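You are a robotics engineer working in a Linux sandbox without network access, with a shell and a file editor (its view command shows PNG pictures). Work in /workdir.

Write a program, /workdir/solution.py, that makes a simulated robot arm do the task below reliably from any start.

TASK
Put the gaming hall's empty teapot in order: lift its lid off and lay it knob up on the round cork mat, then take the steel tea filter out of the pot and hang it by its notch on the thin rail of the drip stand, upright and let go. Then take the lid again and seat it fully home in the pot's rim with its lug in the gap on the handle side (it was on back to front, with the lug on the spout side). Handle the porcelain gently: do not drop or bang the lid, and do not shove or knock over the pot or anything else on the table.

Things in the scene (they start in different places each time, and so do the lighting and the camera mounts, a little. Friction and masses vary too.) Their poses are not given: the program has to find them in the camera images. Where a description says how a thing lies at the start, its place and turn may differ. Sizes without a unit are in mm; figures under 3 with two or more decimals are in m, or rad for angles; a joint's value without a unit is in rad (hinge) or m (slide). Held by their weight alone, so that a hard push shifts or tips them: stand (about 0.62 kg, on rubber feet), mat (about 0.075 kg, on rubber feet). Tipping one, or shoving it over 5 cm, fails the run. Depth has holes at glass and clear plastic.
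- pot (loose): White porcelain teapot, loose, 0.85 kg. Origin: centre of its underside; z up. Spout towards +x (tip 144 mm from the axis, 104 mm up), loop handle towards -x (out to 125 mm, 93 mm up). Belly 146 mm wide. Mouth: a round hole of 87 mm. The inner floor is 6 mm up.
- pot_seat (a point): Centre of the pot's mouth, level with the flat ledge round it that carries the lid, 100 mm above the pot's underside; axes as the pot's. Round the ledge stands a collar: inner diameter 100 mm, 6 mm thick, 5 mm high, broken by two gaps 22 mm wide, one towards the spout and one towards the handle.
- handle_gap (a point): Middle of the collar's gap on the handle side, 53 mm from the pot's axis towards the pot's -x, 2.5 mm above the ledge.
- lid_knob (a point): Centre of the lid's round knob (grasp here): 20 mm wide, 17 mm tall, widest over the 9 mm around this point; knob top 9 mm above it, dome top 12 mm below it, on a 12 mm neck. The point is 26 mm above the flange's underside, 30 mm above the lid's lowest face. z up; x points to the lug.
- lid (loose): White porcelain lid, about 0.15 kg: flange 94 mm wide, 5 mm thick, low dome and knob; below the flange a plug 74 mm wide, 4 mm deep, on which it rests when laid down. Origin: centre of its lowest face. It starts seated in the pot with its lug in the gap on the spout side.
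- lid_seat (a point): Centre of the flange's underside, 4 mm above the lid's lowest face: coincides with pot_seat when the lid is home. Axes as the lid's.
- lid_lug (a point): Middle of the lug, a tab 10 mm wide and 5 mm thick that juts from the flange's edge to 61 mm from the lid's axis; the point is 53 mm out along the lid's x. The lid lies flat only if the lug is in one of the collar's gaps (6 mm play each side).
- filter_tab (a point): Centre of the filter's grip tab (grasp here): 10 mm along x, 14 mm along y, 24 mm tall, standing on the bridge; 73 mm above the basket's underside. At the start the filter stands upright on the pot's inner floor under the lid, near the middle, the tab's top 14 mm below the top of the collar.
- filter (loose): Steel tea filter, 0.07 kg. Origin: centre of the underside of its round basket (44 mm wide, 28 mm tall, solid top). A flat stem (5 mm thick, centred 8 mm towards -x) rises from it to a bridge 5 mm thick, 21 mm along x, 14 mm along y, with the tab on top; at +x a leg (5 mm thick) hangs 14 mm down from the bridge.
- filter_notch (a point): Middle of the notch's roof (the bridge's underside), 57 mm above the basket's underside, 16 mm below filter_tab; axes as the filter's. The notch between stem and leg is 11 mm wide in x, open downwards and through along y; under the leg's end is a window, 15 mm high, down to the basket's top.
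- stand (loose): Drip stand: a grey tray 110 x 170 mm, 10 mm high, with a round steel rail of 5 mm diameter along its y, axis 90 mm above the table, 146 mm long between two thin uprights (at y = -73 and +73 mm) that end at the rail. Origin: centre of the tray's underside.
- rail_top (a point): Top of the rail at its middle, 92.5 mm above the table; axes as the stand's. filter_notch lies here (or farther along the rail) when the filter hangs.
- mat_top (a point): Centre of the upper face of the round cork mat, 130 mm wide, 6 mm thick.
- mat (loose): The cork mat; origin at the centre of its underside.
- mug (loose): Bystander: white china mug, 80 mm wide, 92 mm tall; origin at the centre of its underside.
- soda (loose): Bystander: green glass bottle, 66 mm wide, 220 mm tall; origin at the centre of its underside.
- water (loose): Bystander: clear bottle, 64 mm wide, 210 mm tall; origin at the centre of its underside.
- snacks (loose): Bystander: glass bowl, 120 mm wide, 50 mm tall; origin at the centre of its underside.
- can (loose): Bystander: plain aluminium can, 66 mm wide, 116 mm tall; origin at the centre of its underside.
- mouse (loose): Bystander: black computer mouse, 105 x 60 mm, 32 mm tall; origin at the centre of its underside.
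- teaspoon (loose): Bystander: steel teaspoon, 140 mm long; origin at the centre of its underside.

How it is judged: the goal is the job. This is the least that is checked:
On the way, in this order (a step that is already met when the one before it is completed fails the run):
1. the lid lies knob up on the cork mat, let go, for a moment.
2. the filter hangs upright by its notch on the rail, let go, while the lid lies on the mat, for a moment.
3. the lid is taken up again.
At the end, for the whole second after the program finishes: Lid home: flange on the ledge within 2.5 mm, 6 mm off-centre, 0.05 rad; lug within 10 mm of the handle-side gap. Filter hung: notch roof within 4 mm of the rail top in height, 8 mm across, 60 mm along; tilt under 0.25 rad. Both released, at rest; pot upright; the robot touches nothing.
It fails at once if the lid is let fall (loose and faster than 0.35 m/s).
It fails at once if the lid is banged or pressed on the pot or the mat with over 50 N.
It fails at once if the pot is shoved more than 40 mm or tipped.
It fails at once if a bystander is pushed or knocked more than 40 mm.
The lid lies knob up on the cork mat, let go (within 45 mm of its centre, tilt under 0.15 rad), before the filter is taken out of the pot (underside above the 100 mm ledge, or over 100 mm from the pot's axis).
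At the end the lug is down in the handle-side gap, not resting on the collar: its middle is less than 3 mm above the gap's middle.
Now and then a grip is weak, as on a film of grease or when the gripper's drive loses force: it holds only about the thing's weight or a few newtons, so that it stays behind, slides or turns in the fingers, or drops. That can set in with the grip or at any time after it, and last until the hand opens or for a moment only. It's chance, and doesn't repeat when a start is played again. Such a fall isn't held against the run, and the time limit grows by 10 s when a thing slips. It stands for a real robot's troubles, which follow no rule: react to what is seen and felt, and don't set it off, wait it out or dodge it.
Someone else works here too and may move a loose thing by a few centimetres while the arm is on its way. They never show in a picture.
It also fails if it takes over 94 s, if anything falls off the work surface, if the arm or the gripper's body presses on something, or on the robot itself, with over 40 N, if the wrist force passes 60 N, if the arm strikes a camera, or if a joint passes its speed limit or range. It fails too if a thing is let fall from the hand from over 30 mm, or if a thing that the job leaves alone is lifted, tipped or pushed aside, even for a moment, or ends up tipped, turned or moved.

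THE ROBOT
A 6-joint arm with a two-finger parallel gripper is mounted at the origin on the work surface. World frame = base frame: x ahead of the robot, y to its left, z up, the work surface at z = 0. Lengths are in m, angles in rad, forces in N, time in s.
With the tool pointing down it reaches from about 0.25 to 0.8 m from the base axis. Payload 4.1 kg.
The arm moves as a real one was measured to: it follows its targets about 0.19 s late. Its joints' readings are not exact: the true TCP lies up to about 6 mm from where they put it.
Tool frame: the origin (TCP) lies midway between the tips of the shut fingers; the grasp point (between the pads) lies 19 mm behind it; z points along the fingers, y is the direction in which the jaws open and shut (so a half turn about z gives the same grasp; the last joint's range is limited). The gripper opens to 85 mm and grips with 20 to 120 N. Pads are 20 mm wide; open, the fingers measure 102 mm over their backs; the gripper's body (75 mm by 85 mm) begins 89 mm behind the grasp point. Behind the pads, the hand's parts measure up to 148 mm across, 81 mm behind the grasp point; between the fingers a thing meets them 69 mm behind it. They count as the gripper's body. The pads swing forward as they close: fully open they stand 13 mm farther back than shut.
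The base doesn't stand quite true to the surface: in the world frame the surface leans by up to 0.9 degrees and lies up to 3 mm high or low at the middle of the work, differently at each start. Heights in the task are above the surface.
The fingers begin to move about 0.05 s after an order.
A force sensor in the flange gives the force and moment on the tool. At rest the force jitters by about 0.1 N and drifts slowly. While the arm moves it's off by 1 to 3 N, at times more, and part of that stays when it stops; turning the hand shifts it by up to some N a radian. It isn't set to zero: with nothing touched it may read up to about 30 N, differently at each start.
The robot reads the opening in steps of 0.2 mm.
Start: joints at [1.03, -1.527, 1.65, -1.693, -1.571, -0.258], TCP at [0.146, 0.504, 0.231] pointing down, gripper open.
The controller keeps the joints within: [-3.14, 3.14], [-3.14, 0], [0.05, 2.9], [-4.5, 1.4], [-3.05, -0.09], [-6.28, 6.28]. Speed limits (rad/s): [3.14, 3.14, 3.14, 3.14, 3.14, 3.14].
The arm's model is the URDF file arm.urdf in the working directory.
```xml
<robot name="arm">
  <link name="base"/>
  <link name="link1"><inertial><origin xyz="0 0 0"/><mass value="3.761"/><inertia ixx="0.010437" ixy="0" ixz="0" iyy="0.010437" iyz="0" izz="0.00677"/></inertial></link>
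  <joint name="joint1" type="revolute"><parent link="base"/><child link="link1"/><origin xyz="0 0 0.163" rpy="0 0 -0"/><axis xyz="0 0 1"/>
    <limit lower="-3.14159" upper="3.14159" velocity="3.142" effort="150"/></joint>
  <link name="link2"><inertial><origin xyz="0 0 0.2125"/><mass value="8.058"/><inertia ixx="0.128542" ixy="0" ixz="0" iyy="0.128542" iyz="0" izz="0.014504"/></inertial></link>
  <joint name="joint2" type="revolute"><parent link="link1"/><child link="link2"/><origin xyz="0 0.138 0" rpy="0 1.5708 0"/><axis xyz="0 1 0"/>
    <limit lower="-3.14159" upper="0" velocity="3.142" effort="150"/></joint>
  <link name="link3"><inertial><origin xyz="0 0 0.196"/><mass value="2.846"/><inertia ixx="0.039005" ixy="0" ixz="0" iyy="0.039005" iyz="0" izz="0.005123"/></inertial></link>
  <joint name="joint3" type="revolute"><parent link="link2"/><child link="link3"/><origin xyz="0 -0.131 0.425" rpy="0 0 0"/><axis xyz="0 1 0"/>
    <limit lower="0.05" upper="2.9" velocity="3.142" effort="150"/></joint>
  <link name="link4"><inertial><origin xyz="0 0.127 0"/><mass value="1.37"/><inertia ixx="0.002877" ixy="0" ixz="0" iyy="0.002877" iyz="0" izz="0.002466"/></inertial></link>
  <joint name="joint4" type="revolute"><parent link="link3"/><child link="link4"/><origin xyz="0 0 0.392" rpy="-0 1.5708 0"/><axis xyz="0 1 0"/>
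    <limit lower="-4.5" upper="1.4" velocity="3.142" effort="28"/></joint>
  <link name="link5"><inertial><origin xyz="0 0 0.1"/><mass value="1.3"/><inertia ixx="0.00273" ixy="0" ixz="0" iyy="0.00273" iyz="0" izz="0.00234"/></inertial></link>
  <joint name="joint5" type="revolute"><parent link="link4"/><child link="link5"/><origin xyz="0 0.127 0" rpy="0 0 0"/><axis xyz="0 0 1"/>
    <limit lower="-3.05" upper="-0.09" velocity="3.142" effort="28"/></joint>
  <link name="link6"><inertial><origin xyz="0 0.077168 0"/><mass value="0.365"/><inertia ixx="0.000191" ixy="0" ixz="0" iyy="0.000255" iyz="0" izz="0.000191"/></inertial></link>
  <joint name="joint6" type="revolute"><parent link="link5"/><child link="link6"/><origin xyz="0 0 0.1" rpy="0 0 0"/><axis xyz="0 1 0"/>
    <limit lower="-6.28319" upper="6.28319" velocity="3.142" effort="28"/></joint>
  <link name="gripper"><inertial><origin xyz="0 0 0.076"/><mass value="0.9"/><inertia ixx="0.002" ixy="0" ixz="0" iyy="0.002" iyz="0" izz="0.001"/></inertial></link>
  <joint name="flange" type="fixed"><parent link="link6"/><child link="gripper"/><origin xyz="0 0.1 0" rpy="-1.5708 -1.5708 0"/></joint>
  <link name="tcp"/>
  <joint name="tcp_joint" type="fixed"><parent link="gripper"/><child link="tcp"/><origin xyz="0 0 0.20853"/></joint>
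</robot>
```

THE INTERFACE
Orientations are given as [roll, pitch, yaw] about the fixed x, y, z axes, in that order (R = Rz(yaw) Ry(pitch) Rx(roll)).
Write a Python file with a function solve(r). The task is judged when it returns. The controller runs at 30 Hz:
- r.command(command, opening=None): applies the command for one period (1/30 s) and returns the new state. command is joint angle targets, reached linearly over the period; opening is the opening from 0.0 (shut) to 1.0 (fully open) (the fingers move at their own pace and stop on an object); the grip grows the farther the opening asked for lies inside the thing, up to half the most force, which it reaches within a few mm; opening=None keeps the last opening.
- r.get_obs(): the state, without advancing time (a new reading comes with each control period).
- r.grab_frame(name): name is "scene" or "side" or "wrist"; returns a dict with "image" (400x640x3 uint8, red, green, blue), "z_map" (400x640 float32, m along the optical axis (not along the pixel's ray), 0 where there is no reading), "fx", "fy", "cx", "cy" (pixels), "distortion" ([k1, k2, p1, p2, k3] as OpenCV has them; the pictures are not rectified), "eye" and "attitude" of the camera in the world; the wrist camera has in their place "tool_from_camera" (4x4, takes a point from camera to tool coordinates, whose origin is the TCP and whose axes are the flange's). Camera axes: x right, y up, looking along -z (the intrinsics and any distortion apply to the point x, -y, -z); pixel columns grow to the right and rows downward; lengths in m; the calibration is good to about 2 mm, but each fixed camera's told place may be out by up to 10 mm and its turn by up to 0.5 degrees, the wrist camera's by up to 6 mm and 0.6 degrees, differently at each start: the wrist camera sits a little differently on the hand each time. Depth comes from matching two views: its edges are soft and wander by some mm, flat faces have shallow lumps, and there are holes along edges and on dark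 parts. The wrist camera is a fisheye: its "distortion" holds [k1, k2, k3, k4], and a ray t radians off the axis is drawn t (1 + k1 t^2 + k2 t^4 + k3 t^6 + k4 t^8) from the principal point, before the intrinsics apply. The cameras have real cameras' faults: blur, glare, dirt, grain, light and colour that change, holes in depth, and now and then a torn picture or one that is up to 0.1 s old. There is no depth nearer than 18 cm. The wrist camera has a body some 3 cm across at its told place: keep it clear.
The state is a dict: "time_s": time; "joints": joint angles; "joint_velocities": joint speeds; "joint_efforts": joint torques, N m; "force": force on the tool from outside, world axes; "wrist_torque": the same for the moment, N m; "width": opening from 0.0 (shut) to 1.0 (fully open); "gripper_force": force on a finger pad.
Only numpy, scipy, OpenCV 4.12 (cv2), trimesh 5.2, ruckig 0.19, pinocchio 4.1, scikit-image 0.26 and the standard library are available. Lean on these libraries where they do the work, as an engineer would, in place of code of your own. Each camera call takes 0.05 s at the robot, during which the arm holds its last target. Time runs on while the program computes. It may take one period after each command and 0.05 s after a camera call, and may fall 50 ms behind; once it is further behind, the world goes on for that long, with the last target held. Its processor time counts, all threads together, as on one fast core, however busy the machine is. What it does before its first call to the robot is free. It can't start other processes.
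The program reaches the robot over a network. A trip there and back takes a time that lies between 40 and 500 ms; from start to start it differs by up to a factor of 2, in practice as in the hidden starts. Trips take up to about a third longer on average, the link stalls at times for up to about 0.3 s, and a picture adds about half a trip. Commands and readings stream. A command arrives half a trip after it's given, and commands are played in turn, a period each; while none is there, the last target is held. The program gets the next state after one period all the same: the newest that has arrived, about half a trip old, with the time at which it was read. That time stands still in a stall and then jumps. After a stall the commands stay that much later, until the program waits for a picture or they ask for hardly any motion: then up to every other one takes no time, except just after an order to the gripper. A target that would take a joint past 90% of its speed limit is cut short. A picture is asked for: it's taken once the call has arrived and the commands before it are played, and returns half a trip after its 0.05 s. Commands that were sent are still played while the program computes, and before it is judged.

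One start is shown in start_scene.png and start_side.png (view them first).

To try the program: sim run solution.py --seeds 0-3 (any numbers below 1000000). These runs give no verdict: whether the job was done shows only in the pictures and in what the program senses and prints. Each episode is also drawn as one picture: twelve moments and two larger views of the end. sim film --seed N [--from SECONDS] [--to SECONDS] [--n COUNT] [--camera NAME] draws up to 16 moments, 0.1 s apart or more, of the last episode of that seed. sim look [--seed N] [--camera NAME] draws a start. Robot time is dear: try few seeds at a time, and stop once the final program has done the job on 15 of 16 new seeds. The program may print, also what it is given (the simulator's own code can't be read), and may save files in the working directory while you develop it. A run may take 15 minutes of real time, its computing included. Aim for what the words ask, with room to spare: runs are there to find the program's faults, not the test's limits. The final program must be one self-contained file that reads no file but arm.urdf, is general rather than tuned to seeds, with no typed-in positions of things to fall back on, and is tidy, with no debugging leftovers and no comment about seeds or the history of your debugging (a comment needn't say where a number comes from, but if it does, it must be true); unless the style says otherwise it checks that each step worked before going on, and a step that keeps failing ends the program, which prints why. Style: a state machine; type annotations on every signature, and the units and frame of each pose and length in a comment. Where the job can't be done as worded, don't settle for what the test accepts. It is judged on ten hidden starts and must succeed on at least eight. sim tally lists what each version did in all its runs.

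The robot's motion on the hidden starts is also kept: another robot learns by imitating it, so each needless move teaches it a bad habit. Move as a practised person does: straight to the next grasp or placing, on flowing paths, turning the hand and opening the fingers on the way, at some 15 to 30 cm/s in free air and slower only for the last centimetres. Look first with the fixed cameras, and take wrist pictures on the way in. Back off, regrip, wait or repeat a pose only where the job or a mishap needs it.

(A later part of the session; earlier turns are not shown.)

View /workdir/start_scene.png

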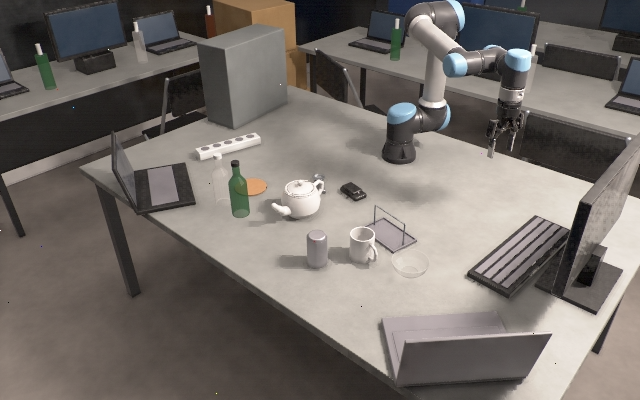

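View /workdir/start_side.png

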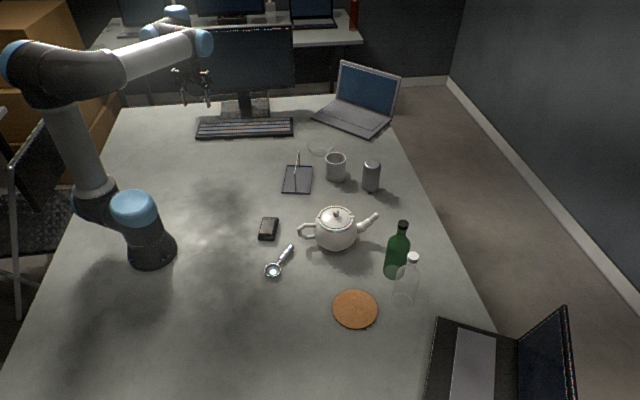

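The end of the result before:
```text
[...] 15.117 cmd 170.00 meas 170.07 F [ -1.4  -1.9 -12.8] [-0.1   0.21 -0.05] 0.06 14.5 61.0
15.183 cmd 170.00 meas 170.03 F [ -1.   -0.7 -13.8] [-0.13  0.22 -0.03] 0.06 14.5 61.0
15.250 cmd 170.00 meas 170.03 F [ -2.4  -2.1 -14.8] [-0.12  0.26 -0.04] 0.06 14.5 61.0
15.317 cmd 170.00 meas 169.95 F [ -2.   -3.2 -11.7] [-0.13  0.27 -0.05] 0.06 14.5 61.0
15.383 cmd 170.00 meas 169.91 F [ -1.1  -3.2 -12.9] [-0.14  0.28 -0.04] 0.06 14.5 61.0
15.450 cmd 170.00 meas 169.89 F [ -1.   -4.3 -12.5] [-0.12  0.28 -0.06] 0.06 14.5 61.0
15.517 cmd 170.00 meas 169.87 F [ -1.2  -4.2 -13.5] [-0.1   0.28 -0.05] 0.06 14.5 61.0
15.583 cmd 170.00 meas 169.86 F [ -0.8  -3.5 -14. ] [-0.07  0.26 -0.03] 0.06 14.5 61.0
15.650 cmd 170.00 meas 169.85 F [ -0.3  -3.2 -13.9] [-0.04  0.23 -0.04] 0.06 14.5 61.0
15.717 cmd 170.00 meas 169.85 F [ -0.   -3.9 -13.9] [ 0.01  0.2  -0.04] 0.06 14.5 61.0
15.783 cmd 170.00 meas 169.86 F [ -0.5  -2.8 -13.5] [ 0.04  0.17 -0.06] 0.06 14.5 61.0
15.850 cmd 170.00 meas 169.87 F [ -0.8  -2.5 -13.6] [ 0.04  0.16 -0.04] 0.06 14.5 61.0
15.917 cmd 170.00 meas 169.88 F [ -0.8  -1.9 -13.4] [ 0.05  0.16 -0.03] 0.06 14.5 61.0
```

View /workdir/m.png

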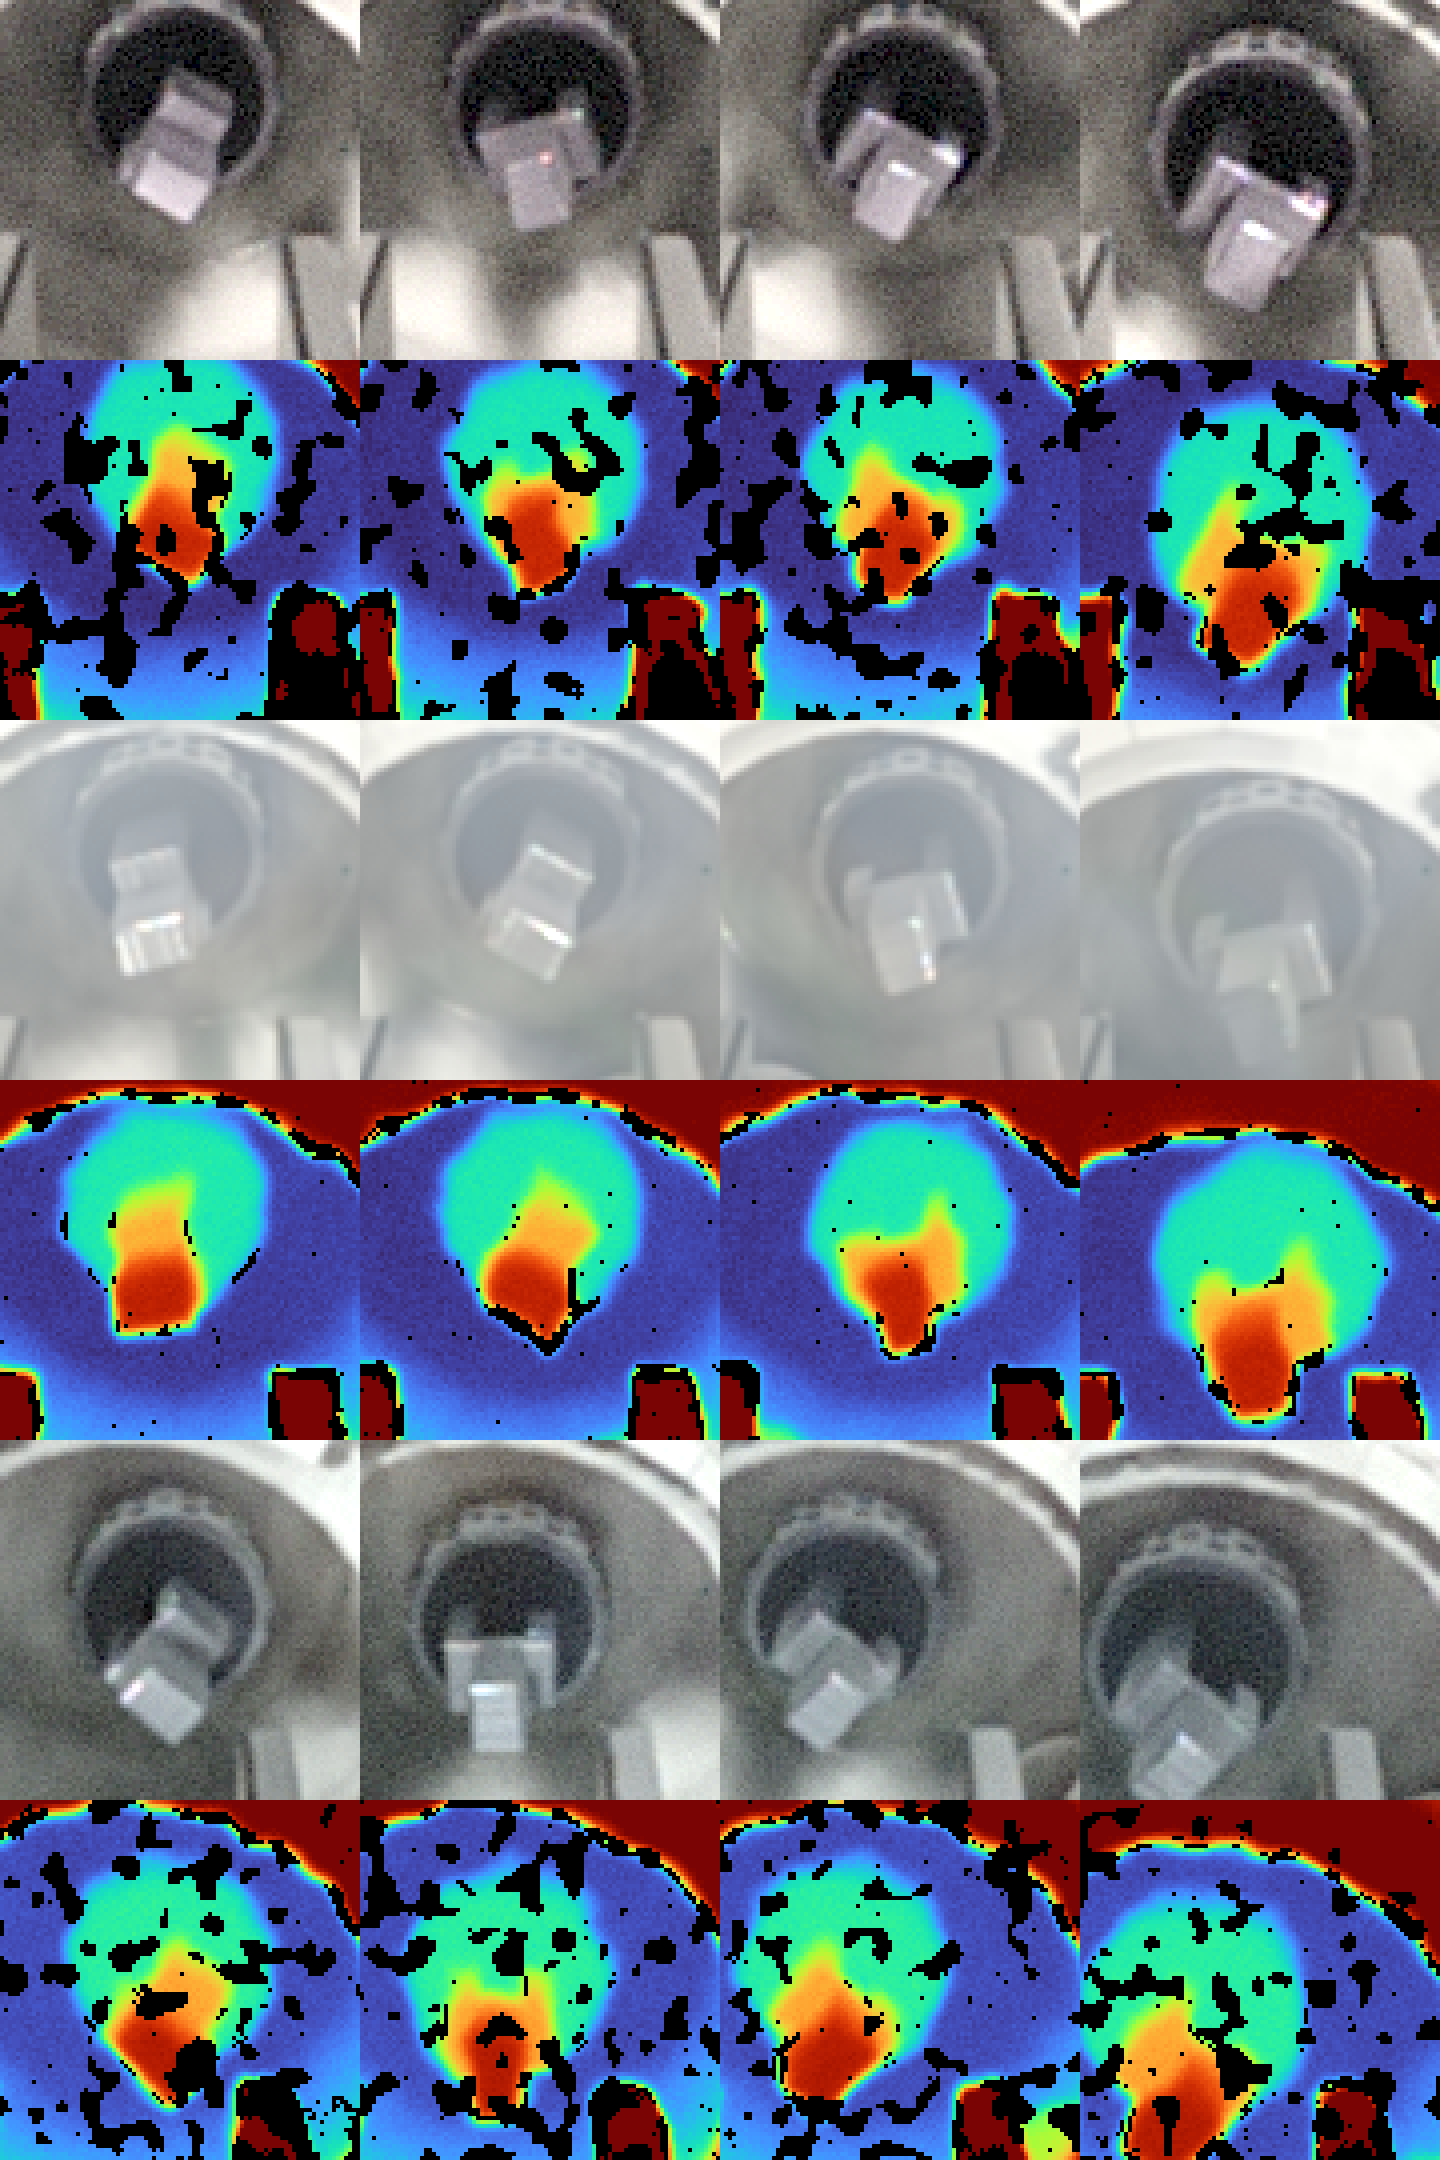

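```bash
cd /workdir; cat > v6.py <<'E'
exec(open('load.py').read())
np.set_printoptions(linewidth=200,precision=1,suppress=True)
im=np.full((900,1500,3),255,np.uint8);ims=[]
R=[];R2=[]
for fn in sorted(glob.glob('data/e1_*')):
  d,V=load(fn);K=[]
  for i in [2,3,4,5]:
    v=V[i];p=v.cloud();pl=fit_table(p);p[:,2]-=table_z(pl,p)
    c=v.hand[:2];k=p[(np.hypot(*(p[:,:2]-c).T)<.016)&(p[:,2]>.129)];c=k[:,:2].mean(0);K.append(c)
    p[:,:2]+=pl[:2]*(p[:,2:]-.133)
    r=np.hypot(*(p[:,:2]-c).T);m=r<.16
    R.append(np.c_[r,p[:,2]][m])
  for i in [12,13,14]:
    v=V[i];p=v.cloud();pl=fit_table(p);p[:,2]-=table_z(pl,p);p[:,:2]+=pl[:2]*(p[:,2:]-.133);r=np.hypot(*(p[:,:2]-np.mean(K,0)).T);R2.append(np.c_[r,p[:,2]][r<.16])
  for i in (11,17):
    ims+=[bright(V[i]),lib.cm(zimg(V[i])[...,2],-.01,.1 if i==17 else .04)]
for S,col in((R2,(0,0,255)),(R,(0,0,0))):
  S=np.vstack(S);S=S[S[:,1]>-.005];S=S[S[:,1]<.14];im[(880-S[:,1]*6000).astype(int).clip(0,899),(S[:,0]*9000).astype(int)]=col
  print([(r,round(float(np.median(S[(abs(S[:,0]*1e3-r)<.5)&(S[:,1]>(.04 if r>50 else 0)),1])*1e3),1)) for r in range(2,74,2)])
cv2.imwrite('m.png',im);grid(ims[:4]+ims[8:],2,'m2.png')
E
python v6.py
```

View /workdir/m.png

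View /workdir/m2.png

```text
[(2, 87.2), (4, 85.6), (6, 71.2), (8, 66.8), (10, 43.2), (12, 39.3), (14, 34.9), (16, 34.2), (18, 33.6), (20, 32.2), (22, 22.5), (24, 11.5), (26, 7.6), (28, 7.0), (30, 6.7), (32, 6.6), (34, 6.4), (36, 6.4), (38, 6.4), (40, 6.5), (42, 6.8), (44, 96.1), (46, 99.4), (48, 100.0), (50, 101.4), (52, 104.5), (54, 104.2), (56, 99.6), (58, 94.0), (60, 90.2), (62, 86.7), (64, 82.5), (66, 76.0), (68, 69.0), (70, 59.9), (72, 57.1)]
[(2, 134.9), (4, 134.9), (6, 134.2), (8, 128.0), (10, 115.1), (12, 114.2), (14, 113.8), (16, 113.3), (18, 113.0), (20, 112.6), (22, 112.2), (24, 111.8), (26, 111.4), (28, 111.1), (30, 110.7), (32, 110.3), (34, 109.7), (36, 108.8), (38, 107.8), (40, 106.8), (42, 105.9), (44, 105.0), (46, 103.2), (48, 101.8), (50, 103.2), (52, 104.5), (54, 104.1), (56, 100.3), (58, 94.7), (60, 90.7), (62, 86.9), (64, 82.9), (66, 77.0), (68, 69.5), (70, 60.4), (72, 56.2)]
```

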